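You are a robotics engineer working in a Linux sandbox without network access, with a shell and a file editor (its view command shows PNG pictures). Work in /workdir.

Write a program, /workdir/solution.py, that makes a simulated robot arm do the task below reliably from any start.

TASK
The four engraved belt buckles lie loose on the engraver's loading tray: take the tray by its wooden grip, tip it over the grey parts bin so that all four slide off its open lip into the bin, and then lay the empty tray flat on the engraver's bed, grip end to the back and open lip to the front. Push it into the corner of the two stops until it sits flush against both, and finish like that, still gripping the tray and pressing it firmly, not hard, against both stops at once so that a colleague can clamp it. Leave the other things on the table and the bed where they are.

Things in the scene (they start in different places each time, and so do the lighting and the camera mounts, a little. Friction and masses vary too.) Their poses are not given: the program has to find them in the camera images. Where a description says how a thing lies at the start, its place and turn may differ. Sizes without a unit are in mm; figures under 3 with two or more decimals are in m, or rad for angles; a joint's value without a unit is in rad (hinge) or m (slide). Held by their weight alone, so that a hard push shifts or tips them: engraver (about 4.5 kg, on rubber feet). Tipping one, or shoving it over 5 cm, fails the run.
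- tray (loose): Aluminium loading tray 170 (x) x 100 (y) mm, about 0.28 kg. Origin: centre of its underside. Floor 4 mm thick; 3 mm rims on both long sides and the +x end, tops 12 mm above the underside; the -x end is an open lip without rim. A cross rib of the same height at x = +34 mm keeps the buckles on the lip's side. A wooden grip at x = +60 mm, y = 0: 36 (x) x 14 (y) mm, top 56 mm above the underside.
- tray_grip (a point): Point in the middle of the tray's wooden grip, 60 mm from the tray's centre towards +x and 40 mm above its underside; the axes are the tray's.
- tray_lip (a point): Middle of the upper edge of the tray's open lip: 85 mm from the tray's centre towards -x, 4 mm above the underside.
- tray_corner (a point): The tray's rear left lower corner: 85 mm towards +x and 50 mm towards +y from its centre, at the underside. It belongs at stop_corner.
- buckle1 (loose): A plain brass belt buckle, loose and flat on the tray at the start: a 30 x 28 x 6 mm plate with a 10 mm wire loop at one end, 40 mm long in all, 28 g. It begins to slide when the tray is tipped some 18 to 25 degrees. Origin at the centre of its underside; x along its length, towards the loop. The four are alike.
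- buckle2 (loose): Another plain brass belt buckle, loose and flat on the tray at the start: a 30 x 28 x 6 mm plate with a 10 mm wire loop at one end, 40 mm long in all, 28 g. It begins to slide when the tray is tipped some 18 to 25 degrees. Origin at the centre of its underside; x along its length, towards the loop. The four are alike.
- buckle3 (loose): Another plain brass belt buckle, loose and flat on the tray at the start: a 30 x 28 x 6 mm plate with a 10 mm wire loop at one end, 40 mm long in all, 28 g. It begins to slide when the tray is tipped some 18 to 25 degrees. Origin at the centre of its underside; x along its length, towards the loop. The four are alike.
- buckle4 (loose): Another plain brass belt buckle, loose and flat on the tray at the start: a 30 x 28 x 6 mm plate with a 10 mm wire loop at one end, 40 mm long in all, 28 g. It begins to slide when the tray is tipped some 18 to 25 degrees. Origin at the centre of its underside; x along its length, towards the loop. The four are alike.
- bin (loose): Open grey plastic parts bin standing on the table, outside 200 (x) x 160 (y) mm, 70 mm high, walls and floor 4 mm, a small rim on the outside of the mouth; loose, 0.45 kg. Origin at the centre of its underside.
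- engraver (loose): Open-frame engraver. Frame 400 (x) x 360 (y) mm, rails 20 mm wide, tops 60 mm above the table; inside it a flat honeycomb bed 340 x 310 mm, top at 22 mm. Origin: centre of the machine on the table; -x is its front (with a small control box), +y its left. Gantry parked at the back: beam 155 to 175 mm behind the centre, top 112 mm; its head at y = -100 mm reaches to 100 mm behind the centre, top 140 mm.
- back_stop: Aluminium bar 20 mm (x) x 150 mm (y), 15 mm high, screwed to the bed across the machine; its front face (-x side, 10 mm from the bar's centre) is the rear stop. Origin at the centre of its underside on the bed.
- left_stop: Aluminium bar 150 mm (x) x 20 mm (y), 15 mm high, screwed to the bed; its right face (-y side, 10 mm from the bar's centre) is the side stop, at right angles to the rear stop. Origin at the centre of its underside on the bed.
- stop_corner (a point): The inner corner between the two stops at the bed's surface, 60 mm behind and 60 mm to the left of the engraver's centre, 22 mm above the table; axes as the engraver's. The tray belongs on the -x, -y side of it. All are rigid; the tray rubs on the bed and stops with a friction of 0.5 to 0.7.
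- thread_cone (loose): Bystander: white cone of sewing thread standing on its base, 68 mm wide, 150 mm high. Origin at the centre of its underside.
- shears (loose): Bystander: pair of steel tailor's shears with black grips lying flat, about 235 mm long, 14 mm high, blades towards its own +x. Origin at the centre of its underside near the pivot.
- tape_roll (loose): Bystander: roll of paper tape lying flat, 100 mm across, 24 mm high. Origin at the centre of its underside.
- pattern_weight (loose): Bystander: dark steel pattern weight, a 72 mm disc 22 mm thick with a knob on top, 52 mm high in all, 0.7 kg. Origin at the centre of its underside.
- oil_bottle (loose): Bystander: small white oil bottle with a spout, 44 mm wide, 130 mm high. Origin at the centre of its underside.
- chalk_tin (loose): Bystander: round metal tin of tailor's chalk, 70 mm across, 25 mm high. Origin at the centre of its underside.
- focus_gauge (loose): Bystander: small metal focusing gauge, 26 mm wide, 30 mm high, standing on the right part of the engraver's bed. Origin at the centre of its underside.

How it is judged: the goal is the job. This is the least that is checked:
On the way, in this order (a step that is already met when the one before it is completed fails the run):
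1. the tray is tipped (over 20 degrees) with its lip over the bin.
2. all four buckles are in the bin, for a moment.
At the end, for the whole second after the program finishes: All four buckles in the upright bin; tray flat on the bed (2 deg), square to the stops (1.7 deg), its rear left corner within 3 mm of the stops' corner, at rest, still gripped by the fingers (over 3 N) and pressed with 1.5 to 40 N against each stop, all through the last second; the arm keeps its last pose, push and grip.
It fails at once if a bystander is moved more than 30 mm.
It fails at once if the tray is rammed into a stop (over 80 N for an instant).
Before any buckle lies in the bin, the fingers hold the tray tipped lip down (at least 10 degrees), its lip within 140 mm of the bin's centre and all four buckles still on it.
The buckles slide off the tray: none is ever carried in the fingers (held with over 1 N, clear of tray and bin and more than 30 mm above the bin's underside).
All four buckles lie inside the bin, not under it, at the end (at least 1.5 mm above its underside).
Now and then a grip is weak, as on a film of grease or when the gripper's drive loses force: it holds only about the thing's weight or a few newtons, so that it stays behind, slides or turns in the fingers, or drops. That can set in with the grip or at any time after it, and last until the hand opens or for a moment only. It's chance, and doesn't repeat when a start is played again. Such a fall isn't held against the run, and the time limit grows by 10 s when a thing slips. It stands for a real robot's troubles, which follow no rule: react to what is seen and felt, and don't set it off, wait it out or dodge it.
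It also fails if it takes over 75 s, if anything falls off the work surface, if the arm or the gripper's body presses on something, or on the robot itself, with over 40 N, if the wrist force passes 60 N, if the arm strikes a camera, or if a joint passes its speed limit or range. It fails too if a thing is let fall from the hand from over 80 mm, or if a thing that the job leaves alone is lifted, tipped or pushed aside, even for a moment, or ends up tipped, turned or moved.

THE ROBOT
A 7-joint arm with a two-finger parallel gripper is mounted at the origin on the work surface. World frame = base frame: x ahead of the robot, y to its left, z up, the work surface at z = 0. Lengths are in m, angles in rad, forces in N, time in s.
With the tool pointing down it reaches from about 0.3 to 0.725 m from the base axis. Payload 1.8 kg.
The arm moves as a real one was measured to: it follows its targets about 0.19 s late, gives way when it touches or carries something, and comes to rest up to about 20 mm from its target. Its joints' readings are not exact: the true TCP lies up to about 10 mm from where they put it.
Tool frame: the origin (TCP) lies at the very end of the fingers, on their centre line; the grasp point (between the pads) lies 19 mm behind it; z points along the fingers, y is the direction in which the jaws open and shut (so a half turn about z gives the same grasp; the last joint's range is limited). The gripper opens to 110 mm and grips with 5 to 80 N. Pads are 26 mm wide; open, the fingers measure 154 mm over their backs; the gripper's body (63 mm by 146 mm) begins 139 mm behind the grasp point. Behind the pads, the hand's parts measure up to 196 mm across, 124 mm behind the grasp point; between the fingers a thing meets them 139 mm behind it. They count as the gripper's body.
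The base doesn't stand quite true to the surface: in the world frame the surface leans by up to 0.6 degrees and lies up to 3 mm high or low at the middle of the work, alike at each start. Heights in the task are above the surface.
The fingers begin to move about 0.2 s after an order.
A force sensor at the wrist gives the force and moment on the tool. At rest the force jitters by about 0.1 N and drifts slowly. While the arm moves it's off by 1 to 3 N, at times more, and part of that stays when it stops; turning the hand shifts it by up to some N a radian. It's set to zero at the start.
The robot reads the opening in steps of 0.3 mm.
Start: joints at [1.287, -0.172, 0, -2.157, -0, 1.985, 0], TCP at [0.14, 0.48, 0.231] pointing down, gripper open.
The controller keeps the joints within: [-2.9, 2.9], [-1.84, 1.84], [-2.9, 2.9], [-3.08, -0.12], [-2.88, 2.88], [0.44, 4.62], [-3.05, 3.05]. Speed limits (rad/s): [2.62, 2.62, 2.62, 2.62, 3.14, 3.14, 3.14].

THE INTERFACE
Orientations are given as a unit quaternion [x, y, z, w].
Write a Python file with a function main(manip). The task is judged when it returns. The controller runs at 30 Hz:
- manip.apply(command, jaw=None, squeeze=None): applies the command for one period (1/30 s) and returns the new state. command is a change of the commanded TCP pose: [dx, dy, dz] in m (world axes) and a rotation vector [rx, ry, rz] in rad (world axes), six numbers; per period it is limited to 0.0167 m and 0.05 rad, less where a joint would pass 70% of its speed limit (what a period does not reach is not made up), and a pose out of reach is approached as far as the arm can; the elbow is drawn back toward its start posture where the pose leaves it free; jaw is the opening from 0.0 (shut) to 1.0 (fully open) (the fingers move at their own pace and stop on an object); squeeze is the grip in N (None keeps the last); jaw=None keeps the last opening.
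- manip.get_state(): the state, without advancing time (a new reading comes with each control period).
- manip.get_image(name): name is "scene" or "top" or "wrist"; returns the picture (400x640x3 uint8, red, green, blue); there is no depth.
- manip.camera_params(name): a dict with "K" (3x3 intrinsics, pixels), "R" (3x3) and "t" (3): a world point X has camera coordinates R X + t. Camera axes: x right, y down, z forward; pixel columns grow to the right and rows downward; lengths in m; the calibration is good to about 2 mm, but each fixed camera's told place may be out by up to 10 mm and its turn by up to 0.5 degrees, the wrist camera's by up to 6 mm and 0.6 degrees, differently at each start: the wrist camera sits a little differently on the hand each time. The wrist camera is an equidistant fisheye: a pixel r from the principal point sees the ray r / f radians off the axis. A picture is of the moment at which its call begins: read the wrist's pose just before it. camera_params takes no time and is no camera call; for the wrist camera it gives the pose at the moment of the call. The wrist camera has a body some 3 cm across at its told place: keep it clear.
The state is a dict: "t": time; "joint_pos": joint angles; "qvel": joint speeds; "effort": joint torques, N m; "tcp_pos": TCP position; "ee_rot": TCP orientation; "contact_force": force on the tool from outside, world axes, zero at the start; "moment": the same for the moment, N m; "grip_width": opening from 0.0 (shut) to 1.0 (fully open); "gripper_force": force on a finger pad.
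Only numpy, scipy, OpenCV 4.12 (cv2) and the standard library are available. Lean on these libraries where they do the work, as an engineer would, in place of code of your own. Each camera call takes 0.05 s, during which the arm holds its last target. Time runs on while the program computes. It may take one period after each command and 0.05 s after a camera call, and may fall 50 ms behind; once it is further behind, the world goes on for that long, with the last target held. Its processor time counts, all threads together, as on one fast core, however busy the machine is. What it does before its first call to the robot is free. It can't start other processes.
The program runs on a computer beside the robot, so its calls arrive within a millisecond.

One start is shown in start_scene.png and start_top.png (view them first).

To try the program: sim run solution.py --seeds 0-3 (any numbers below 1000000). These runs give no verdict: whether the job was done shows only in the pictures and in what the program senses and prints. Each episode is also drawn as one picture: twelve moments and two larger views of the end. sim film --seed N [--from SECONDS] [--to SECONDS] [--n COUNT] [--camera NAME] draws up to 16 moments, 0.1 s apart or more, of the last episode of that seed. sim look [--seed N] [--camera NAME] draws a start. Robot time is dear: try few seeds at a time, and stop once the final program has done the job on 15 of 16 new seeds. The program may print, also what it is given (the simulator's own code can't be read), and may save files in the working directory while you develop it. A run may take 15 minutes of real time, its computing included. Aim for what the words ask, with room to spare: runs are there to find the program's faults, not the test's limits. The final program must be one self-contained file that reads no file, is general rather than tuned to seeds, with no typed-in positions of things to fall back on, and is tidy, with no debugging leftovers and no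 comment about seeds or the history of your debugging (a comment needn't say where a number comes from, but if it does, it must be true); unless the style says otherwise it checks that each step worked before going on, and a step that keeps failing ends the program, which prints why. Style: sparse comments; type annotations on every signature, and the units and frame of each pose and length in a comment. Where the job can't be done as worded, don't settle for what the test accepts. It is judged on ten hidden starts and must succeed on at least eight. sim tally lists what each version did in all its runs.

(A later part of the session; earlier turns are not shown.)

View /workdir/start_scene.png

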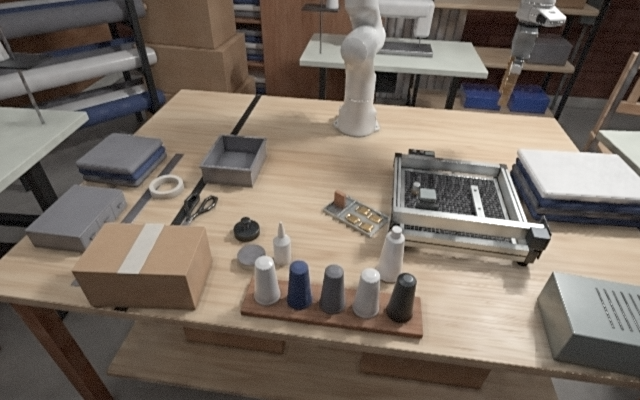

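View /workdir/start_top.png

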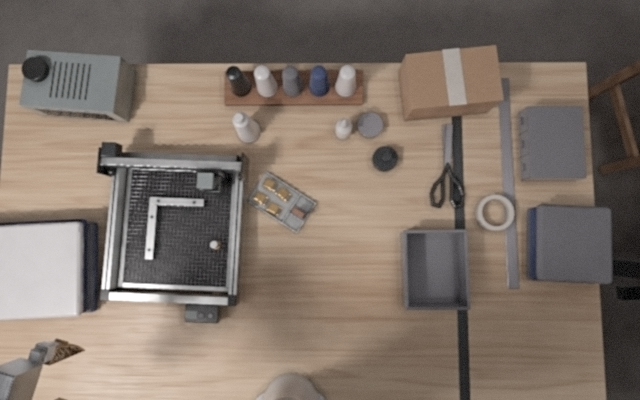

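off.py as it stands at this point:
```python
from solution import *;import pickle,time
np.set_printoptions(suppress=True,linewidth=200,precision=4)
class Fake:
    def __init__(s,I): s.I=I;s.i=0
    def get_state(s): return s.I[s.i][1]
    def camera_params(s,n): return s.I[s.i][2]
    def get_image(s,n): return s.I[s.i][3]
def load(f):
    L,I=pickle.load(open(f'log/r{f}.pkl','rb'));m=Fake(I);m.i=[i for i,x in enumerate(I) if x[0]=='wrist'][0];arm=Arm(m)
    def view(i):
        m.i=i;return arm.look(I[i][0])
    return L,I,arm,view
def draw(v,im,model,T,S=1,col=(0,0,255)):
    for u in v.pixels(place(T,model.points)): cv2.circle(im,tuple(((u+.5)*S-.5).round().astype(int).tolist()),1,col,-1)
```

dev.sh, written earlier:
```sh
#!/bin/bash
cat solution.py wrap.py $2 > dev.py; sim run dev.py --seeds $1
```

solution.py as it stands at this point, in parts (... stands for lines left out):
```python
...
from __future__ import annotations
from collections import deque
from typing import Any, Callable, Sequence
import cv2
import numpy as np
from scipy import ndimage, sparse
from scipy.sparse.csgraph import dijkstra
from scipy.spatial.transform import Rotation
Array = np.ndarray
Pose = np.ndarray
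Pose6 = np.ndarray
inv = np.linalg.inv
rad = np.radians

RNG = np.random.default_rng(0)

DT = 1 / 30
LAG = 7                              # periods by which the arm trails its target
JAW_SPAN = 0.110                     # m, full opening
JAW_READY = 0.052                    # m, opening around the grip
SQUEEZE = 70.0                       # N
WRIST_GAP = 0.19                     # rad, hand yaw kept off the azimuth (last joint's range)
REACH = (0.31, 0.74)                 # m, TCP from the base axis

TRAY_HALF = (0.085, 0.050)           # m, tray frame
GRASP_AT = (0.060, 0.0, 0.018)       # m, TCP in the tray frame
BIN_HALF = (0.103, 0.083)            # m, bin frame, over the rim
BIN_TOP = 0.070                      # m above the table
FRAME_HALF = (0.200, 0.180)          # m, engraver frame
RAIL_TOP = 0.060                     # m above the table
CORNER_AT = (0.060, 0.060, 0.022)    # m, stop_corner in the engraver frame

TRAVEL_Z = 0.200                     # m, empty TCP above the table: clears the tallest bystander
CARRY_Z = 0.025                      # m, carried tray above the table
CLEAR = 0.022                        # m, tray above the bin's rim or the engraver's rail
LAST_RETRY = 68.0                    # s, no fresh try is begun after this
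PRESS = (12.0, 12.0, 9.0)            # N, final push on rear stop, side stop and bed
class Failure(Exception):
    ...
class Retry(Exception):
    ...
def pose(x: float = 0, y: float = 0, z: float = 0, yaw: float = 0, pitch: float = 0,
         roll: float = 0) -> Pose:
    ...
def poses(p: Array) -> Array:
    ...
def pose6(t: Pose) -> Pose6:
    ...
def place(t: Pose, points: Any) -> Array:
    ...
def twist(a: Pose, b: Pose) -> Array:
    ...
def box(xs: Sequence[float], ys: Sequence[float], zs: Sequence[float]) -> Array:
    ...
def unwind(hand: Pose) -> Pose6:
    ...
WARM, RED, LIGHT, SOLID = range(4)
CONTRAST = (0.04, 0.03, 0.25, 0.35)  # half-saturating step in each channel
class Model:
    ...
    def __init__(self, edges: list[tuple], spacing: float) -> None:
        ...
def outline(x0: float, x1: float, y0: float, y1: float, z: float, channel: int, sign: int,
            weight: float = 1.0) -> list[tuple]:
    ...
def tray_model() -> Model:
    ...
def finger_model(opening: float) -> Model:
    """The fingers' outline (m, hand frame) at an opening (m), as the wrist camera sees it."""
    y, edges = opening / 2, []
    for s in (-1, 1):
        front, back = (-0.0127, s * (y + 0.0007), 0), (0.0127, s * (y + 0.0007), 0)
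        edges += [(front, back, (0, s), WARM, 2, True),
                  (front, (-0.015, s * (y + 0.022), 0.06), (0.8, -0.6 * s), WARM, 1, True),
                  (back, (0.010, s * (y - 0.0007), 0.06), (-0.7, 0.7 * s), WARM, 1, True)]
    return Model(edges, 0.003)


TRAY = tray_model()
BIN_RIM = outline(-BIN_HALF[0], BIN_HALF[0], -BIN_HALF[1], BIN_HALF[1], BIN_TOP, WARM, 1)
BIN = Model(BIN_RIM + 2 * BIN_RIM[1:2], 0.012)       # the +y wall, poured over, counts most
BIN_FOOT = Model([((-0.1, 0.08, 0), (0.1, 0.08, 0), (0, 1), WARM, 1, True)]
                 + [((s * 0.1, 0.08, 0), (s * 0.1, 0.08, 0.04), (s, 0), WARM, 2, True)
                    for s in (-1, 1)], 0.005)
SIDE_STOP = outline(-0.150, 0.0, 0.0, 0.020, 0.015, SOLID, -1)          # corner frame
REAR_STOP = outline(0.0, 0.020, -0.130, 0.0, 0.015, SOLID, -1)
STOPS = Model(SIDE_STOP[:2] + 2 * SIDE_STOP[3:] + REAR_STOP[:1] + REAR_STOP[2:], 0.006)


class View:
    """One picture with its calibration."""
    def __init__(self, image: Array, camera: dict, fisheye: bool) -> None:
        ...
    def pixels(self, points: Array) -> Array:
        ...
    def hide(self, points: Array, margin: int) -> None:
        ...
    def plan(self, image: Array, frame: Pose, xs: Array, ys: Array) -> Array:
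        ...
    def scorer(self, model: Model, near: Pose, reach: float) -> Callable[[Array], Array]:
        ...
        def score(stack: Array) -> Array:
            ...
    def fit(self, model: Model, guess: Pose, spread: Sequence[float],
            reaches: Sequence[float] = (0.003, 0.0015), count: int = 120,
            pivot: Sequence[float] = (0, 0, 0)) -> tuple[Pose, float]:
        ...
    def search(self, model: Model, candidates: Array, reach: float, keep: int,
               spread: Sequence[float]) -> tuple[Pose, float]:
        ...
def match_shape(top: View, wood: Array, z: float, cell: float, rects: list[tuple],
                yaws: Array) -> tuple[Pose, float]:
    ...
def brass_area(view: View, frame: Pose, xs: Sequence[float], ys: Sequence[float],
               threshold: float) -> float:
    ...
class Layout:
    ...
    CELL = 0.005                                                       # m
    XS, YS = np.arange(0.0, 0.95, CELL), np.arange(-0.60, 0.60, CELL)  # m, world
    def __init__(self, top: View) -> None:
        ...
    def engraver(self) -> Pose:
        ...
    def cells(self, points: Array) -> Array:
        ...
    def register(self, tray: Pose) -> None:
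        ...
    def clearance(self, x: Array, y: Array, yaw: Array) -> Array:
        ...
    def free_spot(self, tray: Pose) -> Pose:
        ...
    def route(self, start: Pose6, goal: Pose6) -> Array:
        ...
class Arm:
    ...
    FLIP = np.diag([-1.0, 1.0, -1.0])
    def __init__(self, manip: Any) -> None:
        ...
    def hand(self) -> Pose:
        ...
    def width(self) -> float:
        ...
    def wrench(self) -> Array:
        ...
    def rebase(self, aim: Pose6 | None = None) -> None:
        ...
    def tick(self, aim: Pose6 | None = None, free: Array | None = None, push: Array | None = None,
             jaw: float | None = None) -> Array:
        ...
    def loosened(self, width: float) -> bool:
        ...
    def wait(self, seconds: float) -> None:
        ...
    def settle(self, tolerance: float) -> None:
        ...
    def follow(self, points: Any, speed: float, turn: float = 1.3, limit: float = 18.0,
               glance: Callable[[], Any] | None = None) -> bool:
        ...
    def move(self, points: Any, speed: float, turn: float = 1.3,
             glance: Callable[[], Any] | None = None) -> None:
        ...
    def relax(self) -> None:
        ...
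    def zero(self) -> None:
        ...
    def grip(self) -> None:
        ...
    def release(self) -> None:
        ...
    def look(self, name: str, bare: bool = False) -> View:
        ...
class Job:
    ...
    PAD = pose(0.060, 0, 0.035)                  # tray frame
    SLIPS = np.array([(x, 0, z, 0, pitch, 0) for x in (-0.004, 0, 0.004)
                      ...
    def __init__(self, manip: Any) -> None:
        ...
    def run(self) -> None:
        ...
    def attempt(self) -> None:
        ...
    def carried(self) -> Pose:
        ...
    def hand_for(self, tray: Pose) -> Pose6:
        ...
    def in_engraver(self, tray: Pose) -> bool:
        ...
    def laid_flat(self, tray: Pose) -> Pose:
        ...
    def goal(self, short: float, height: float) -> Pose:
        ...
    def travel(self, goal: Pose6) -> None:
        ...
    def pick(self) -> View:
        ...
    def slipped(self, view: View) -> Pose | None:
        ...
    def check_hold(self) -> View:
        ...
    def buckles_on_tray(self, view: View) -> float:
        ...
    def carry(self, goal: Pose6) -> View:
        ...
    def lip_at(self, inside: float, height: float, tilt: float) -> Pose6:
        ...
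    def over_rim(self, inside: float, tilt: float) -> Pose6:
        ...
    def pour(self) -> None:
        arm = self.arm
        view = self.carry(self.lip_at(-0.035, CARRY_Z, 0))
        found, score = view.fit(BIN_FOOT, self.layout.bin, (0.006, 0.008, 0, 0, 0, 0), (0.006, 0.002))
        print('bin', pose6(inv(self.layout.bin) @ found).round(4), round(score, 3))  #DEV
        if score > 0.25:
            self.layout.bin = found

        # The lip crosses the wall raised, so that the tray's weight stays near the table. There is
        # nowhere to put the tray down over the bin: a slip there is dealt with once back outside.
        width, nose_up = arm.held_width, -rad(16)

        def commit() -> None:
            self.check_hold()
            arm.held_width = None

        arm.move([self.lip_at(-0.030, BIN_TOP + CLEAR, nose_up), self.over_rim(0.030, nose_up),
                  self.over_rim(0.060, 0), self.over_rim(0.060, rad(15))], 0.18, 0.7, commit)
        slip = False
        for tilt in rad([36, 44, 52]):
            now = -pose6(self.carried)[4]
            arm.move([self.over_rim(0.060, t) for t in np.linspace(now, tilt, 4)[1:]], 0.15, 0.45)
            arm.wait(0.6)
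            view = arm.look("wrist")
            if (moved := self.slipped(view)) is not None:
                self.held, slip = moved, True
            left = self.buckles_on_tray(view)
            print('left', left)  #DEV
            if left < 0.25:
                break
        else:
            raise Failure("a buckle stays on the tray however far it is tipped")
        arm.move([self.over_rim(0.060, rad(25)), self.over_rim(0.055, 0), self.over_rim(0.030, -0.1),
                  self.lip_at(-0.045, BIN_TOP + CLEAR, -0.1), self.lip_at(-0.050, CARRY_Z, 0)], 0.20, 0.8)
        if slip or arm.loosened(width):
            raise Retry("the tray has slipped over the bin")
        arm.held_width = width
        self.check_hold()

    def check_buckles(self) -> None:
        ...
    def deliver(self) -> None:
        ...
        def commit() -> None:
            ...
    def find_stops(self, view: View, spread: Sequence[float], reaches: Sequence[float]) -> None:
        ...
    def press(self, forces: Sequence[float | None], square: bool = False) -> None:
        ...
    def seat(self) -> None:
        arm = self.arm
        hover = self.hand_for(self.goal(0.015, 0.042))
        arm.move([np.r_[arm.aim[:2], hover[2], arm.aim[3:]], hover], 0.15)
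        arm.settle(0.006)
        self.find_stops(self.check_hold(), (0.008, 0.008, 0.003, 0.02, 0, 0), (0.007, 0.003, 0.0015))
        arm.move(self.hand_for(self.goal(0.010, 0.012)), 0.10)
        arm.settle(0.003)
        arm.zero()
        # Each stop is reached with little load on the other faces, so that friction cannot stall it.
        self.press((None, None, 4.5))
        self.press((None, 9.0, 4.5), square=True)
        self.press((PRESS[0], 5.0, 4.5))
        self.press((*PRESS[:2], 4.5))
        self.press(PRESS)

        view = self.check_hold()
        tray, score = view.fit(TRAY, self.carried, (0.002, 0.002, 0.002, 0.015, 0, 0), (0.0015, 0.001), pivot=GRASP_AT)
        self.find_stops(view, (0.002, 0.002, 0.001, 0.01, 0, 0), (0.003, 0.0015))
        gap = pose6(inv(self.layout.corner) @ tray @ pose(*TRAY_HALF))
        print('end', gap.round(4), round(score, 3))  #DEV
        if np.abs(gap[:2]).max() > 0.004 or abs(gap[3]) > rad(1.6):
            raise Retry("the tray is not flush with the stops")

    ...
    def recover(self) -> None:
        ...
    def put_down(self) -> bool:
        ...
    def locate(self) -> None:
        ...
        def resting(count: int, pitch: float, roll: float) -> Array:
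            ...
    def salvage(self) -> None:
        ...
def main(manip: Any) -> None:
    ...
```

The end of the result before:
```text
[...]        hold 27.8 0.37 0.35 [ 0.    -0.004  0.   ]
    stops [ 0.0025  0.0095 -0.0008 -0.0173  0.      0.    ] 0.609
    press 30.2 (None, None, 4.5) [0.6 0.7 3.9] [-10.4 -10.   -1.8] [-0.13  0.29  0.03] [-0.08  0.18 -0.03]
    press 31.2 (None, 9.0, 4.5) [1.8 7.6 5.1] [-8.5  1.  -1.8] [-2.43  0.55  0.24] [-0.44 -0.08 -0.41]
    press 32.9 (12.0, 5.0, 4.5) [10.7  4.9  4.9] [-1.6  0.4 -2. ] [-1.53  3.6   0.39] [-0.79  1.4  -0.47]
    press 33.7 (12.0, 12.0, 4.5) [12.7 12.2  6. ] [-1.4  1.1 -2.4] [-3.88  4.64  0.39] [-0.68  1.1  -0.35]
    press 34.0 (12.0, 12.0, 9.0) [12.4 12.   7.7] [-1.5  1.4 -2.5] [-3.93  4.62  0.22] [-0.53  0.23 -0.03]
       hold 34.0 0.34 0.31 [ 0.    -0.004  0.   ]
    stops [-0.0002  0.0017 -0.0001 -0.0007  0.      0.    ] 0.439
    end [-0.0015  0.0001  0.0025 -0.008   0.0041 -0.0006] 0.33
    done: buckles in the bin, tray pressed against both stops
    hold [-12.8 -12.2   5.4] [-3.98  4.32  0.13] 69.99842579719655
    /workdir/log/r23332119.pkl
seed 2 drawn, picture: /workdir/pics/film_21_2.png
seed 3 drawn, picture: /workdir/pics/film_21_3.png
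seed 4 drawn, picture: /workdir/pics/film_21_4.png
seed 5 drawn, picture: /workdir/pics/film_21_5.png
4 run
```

```bash
cd /workdir; cat > fin.py <<'E'
from off import *;import sys
o=[]
for f in sys.argv[1:]:
    L,I,arm,view=load(f);i=max(k for k,x in enumerate(I) if x[0]=='wrist');v=view(i);H=arm.hand
    im=v.plan(I[i][3][...,::-1].copy(),H@inv(pose(*GRASP_AT))@pose(z=.013),np.arange(-.105,.11,.00025),np.arange(.08,.02,-.00025))
    o.append(cv2.resize(im,None,fx=1.1,fy=1.1))
if len(o)%2:o.append(o[0]*0)
cv2.imwrite('m.png',np.vstack([np.hstack(o[i:i+2]) for i in range(0,len(o),2)]))
E
python3 fin.py 23358627 23327284 23334193 23332119 >/dev/null; cp m.png m2.png
cat > t10.py <<'E'
from off import *
o=[]
for f in ('23358627','23327284','23334193','23332119'):
    L,I,arm,view=load(f);lay=Layout(view(1));v=view(2)
    t,_=v.search(TRAY,lay.tray@poses(RNG.normal(0,(0.012,0.012,0.004,0.04,0,0),(2000,6))),.004,3,(.003,.003,.004,.02,0,0));lay.register(t)
    row=[]
    for i in (5,6,7):
        v=view(i);im=cv2.resize(I[i][3][...,::-1],None,fx=1.5,fy=1.5);draw(v,im,BIN,lay.bin,1.5);draw(v,im,BIN_FOOT,lay.bin,1.5,(0,255,0));row.append(im[:380,150:800])
    o.append(np.hstack(row))
cv2.imwrite('m.png',np.vstack(o))
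E
python3 t10.py >/dev/null
```

View /workdir/m2.png

View /workdir/m.png

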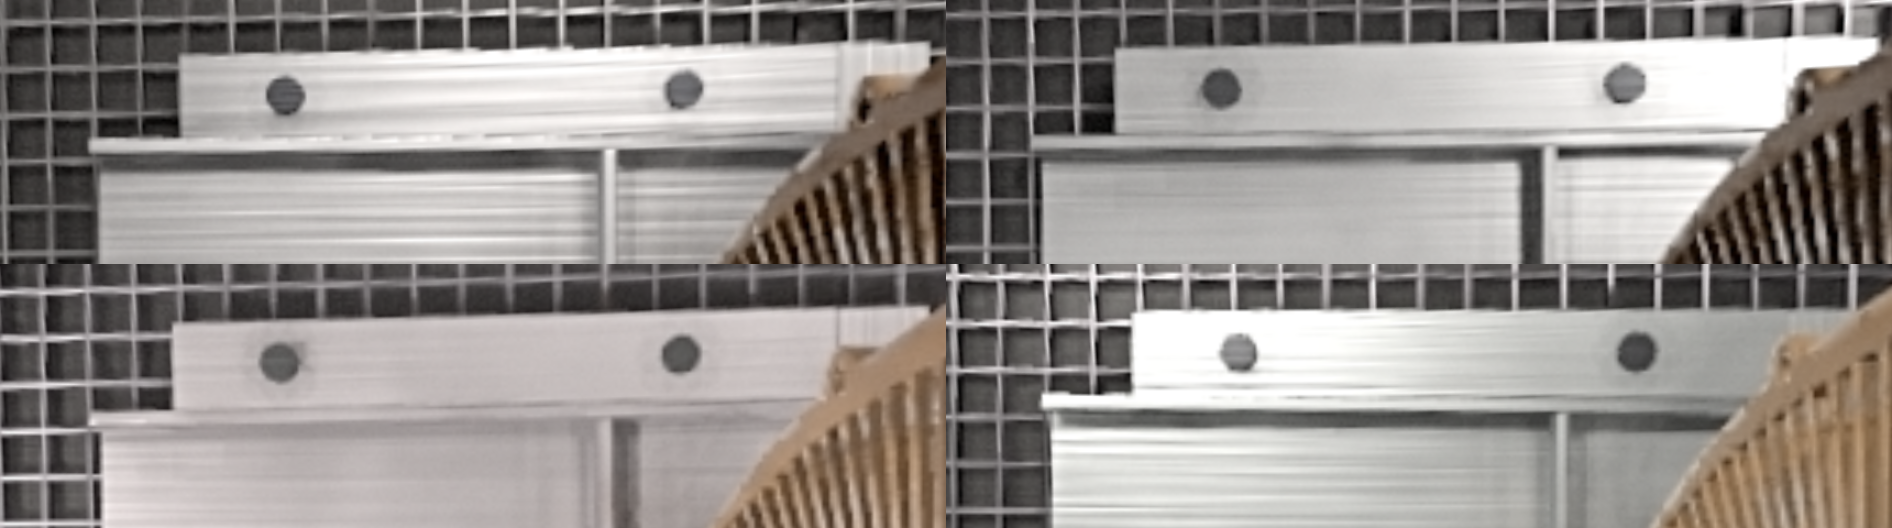

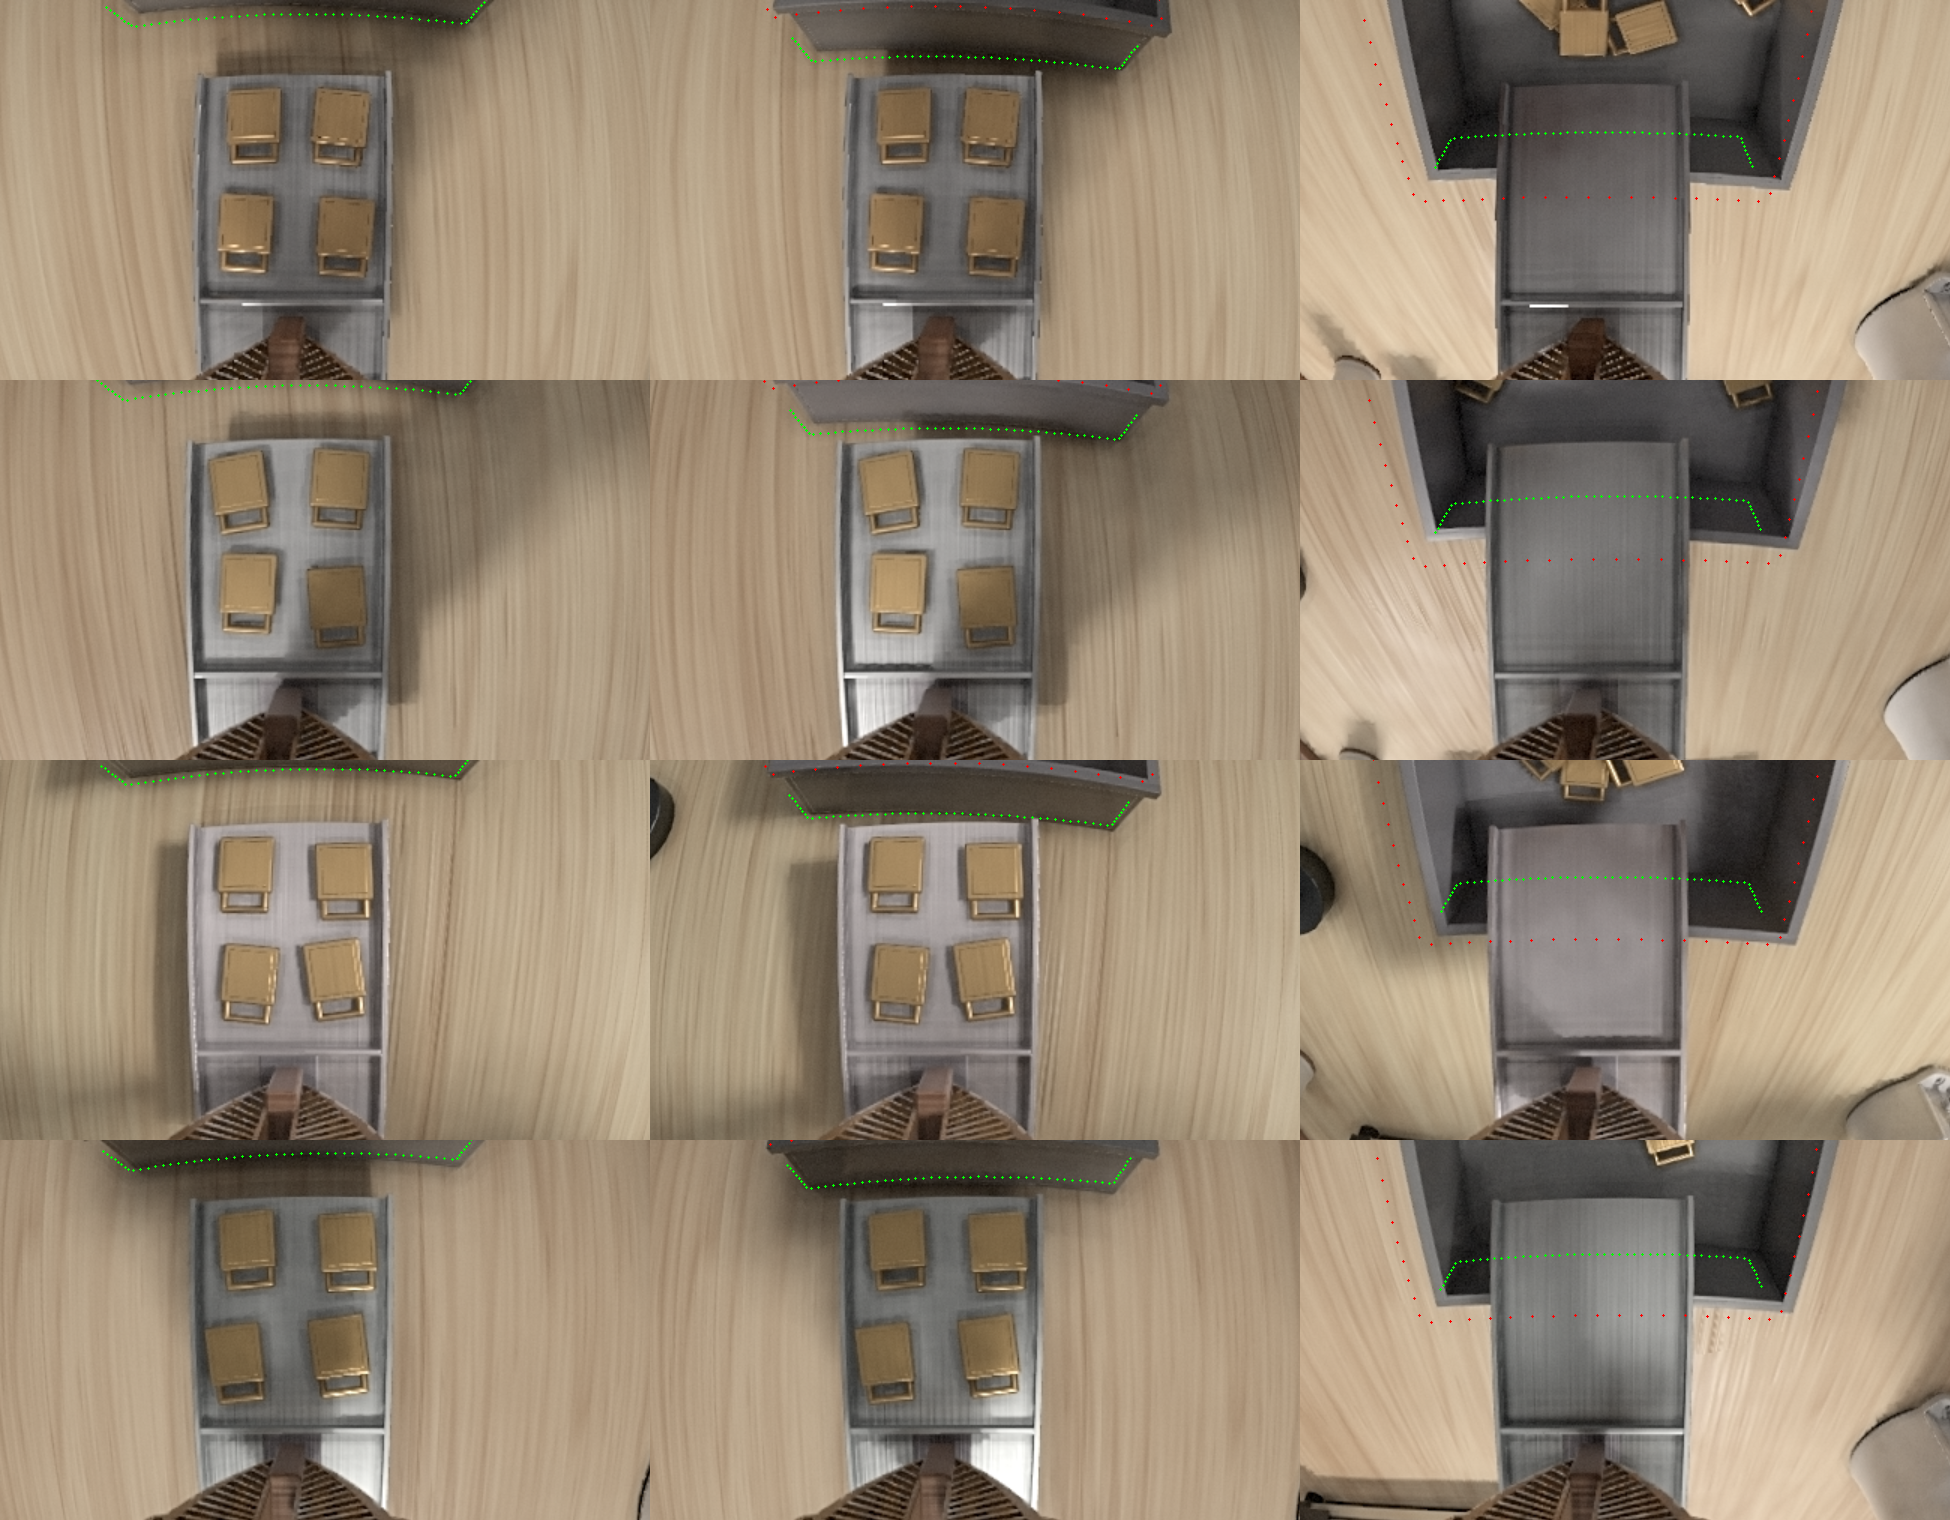

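```bash
cd /workdir; cat > pr3.py <<'E'
def _main(manip):
    global SQUEEZE,GRASP_AT
    job=Job(manip);arm=job.arm
    def pitch():
        v=arm.look('wrist');T,s=v.fit(TRAY,job.carried,(.001,.0005,.0003,.003,.06,0),(.003,.0015,.001),pivot=(.06,0,.035))
        return round(float(np.degrees(pose6(inv(job.carried)@T)[4])),1)
    for z,sq in ((.018,70),(.018,40),(.010,40),(.010,80)):
        GRASP_AT=(.06,0,z);SQUEEZE=sq
        try:
            job.pick();r=[pitch()]
            for k in range(2):
                arm.move([arm.aim+(0,0,.03,0,0,0),arm.aim],.2);r.append(pitch())
            print('==',z,sq,r)
        except Retry as e: print('==',z,sq,e)
        job.recover()
    SQUEEZE=40
    t=job.layout.free_spot(job.tray@pose(-.2));p=unwind(job.tray@pose(-.14,0,.012))
    job.travel(p+(0,0,.06,0,0,0));arm.tick(jaw=0);arm.move(p,.1);arm.settle(.003);arm.zero()
    ax=arm.hand[:3,:3];D=[]
    for f in [(0,0,12),(0,0,12),(0,5,12),(0,-5,12),(0,5,12),(0,0,2)]:
        for i in range(36):
            w=arm.wrench;arm.tick(free=np.diag([1.,1,1,0,0,0]),push=np.r_[np.clip(.007*(w[:3]-ax@f),-.035,.035)*DT,0,0,0])
        R=arm.hand[:3,:3];print(f,(R.T@arm.wrench[:3]).round(2),(R.T@arm.wrench[3:]).round(3))
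E
./dev.sh 2 pr3.py | grep -v "   hold\|pick fit"
```

```text
seed 2: ran (58.94 s, 1.18 s of it while the program computed)
  peaks (forces smoothed over 0.04 s; joint_speed as a share of its limit): {'wrist_N': 15.42, 'joint_speed': 0.38}
  printed:
    mount [ 0.0048  0.0012  0.0013 -0.0043  0.      0.    ] 0.467
    held [-0.0623  0.0004 -0.0168 -0.0034  0.0009  0.0018] 0.011609230769230768 0.448
    == 0.018 70 the grip has given way
    held [-0.0609  0.0006 -0.0171 -0.0109 -0.0001  0.0007] 0.012292126696832578 0.422
    == 0.018 40 [-0.9, -1.0, -1.0]
    held [-0.0606  0.0007 -0.0103 -0.0096 -0.001   0.0038] 0.012292126696832578 0.427
    == 0.01 40 [-1.5, -1.4, -1.4]
    held [-0.0602  0.001  -0.0105 -0.0137 -0.0006  0.0053] 0.011267782805429864 0.436
    == 0.01 80 [-0.4, -0.2, -0.2]
    (0, 0, 12) [-2.41  0.67 14.7 ] [0.354 0.975 0.001]
    (0, 0, 12) [ 0.58 -0.38 11.68] [-0.03  -0.096 -0.007]
    (0, 5, 12) [ 0.12  4.87 12.32] [ 1.748  0.063 -0.033]
    (0, -5, 12) [-0.01 -4.69 11.52] [-1.508 -0.021  0.021]
    (0, 5, 12) [-0.24  5.17 12.93] [ 1.818  0.106 -0.029]
    (0, 0, 2) [ 0.94 -0.47  1.34] [-0.096 -0.371 -0.   ]
    /workdir/log/r23536989.pkl
seed 2 drawn, picture: /workdir/pics/film_22_2.png
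1 run
```

```bash
cd /workdir; python3 - <<'E'
s=open('solution.py').read()
def rep(a,b,n=1):
    global s
    assert s.count(a)>=1,a
    s=s.replace(a,b)
a=s.index("BIN_FOOT = ");b=s.index("SIDE_STOP =");s=s[:a]+s[b:]
a=s.index("        view = self.carry(self.lip_at(-0.035");b=s.index("        # The lip crosses")
s=s[:a]+"        self.carry(self.lip_at(-0.035, CARRY_Z, 0))\n\n"+s[b:]
rep("SQUEEZE = 70.0","SQUEEZE = 80.0")
rep("GRASP_AT = (0.060, 0.0, 0.018)","GRASP_AT = (0.060, 0.0, 0.015)")
rep("view.fit(TRAY, self.carried, (0.002, 0.002, 0.002, 0.015, 0, 0), (0.0015, 0.001), pivot=GRASP_AT)","view.fit(TRAY, self.laid_flat(self.carried), (0.002, 0.002, 0.002, 0.02, 0, 0), (0.002, 0.001), 250, GRASP_AT)")
open('solution.py','w').write(s)
E
cat > rel2.py <<'E'
def _main(manip):
    job=Job(manip);job.run();arm=job.arm;w=manip
    for i in range(20): st=w.apply(np.zeros(6))
    arm.state=st;print('hold',arm.wrench.round(2),st['gripper_force'])
    w.get_image('wrist')
    for i in range(4): w.get_image('scene')
    arm.held_width=None;arm.holding=False
    for f in [(2,2,5),(0,0,3)]:
      for i in range(30):
        arm.tick(free=np.diag([1.,1,1,0,0,0]),push=np.r_[np.clip(.007*(arm.wrench[:3]-np.array(f)*(-1,-1,1)),-.035,.035)*DT,0,0,0])
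    for j in np.linspace(.011,.024,15): arm.tick(jaw=j,free=np.diag([1.,1,1,0,0,0]))
    for i in range(12): arm.tick(free=np.diag([1.,1,1,0,0,0]))
    for i in range(4): w.get_image('scene')
    w.get_image('wrist')
    w.I.append(('corner',job.layout.corner,job.layout.offset,None))
E
./dev.sh 6-8 rel2.py | grep -v "   hold"
```

```text
seed 6: ran (39.33 s, 1.09 s of it while the program computed)
  peaks (forces smoothed over 0.04 s; joint_speed as a share of its limit): {'wrist_N': 17.55, 'joint_speed': 0.42}
  printed:
    mount [0.0016 0.0016 0.0044 0.004  0.     0.    ] 0.554
    pick fit [ 0.6027 -0.0237  0.0068  2.2943  0.      0.    ] 0.463
    held [-0.0589  0.0004 -0.0131 -0.0035  0.0074  0.0048] 0.011609230769230768 0.506
    left 0.0
    buckles 3.7749999999999995 0.0
    stops [ 0.0047  0.0041  0.0009 -0.0211  0.      0.    ] 0.539
    press 29.8 (None, None, 4.5) [0.1 0.3 3.6] [-11.6 -11.2   0.1] [0.03 0.03 0.01] [-0.36  0.49 -0.34]
    press 31.5 (None, 9.0, 4.5) [3.6 8.4 5.1] [-11.1   2.5  -0.2] [-2.81  1.09  0.23] [-0.83  0.34 -0.63]
    press 32.7 (12.0, 5.0, 4.5) [10.7  5.3  5.2] [-1.1  1.8 -0.4] [-1.88  3.45  0.48] [-1.27  1.15 -0.16]
    press 33.4 (12.0, 12.0, 4.5) [10.9 10.7  5.1] [-1.1  2.4 -0.6] [-3.63  3.59  0.44] [-1.16  1.1  -0.19]
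    press 33.7 (12.0, 12.0, 9.0) [10.9 11.5  7.6] [-1.3  2.5 -0.4] [-3.71  3.85  0.19] [-0.96  1.02 -0.32]
    stops [ 0.0009  0.0016  0.0008 -0.0044  0.      0.    ] 0.45
    end [-0.0028  0.0006  0.0007 -0.0077  0.      0.    ] 0.344
    /workdir/log/r23647518.pkl
seed 7: ran (40.21 s, 1.11 s of it while the program computed)
  peaks (forces smoothed over 0.04 s; joint_speed as a share of its limit): {'wrist_N': 19.13, 'joint_speed': 0.49}
  printed:
    mount [ 0.0018 -0.0015  0.0017  0.0043  0.      0.    ] 0.536
    pick fit [ 0.6564 -0.0986  0.0022 -2.1368  0.      0.    ] 0.436
    held [-0.0619 -0.0007 -0.013   0.0052  0.0022 -0.0027] 0.011609230769230768 0.479
    left 0.0
    buckles 4.7780000000000005 0.0
    stops [ 0.0042  0.0126  0.0008 -0.0148  0.      0.    ] 0.594
    press 30.5 (None, None, 4.5) [1.  0.9 4. ] [-11.2 -10.7   1.5] [-0.07  0.32  0.04] [-0.15  0.38 -0.23]
    press 31.8 (None, 9.0, 4.5) [2.2 8.  5. ] [-9.6 -0.4  1.2] [-2.42  0.88  0.22] [-0.79 -0.09 -0.51]
    press 33.5 (12.0, 5.0, 4.5) [10.6  4.8  5. ] [-2.2 -1.   1.1] [-1.3   3.66  0.41] [-1.1   1.23 -0.37]
    press 34.3 (12.0, 12.0, 4.5) [12.6 11.9  5.9] [-2.2 -0.4  0.9] [-3.29  4.66  0.28] [-0.92  1.07 -0.46]
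    press 34.7 (12.0, 12.0, 9.0) [13.5 12.1  8.5] [-2.3 -0.2  0.8] [-3.63  4.87 -0.01] [-0.68  0.4  -0.31]
    stops [-0.0006  0.0007  0.0004 -0.0032  0.      0.    ] 0.453
    end [-0.0025 -0.0009  0.0013 -0.014   0.      0.    ] 0.251
    /workdir/log/r23651306.pkl
seed 8: ran (40.48 s, 1.02 s of it while the program computed)
  peaks (forces smoothed over 0.04 s; joint_speed as a share of its limit): {'wrist_N': 18.47, 'joint_speed': 0.49}
  printed:
    mount [ 0.0028 -0.0019  0.0006 -0.0032  0.      0.    ] 0.587
    pick fit [ 0.5489 -0.0853  0.0045 -2.3339  0.      0.    ] 0.445
    held [-0.0601  0.0002 -0.015   0.0014 -0.0043 -0.0006] 0.011609230769230768 0.437
    left 0.0
    buckles 4.579 0.0
    stops [ 0.0011  0.0116 -0.0017 -0.0103  0.      0.    ] 0.602
    press 30.6 (None, None, 4.5) [0.4 0.7 3.3] [ -9.9 -11.4  -2.5] [-0.09  0.22  0.03] [ 0.03  0.09 -0.32]
    press 31.8 (None, 9.0, 4.5) [1.1 7.6 4.5] [-8.2  0.9 -2.7] [-2.48  0.25  0.21] [-0.51 -0.18 -0.4 ]
    press 33.6 (12.0, 5.0, 4.5) [10.8  4.6  4.8] [-1.8  0.2 -2.8] [-1.72  3.43  0.39] [-0.83  1.2  -0.4 ]
    press 34.6 (12.0, 12.0, 4.5) [13.1 12.4  5.9] [-1.7  1.  -3. ] [-4.18  4.36  0.2 ] [-0.55  1.   -0.47]
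    press 35.0 (12.0, 12.0, 9.0) [12.6 12.2  7.9] [-1.9  1.3 -3.3] [-4.39  4.22 -0.05] [-0.33  0.08 -0.11]
    stops [-0.0007  0.0018  0.0005  0.0026  0.      0.    ] 0.489
    end [-0.0007 -0.0009  0.0021 -0.0109  0.      0.    ] 0.322
    /workdir/log/r23660001.pkl
seed 6 drawn, picture: /workdir/pics/film_25_6.png
seed 7 drawn, picture: /workdir/pics/film_25_7.png
seed 8 drawn, picture: /workdir/pics/film_25_8.png
3 run
```

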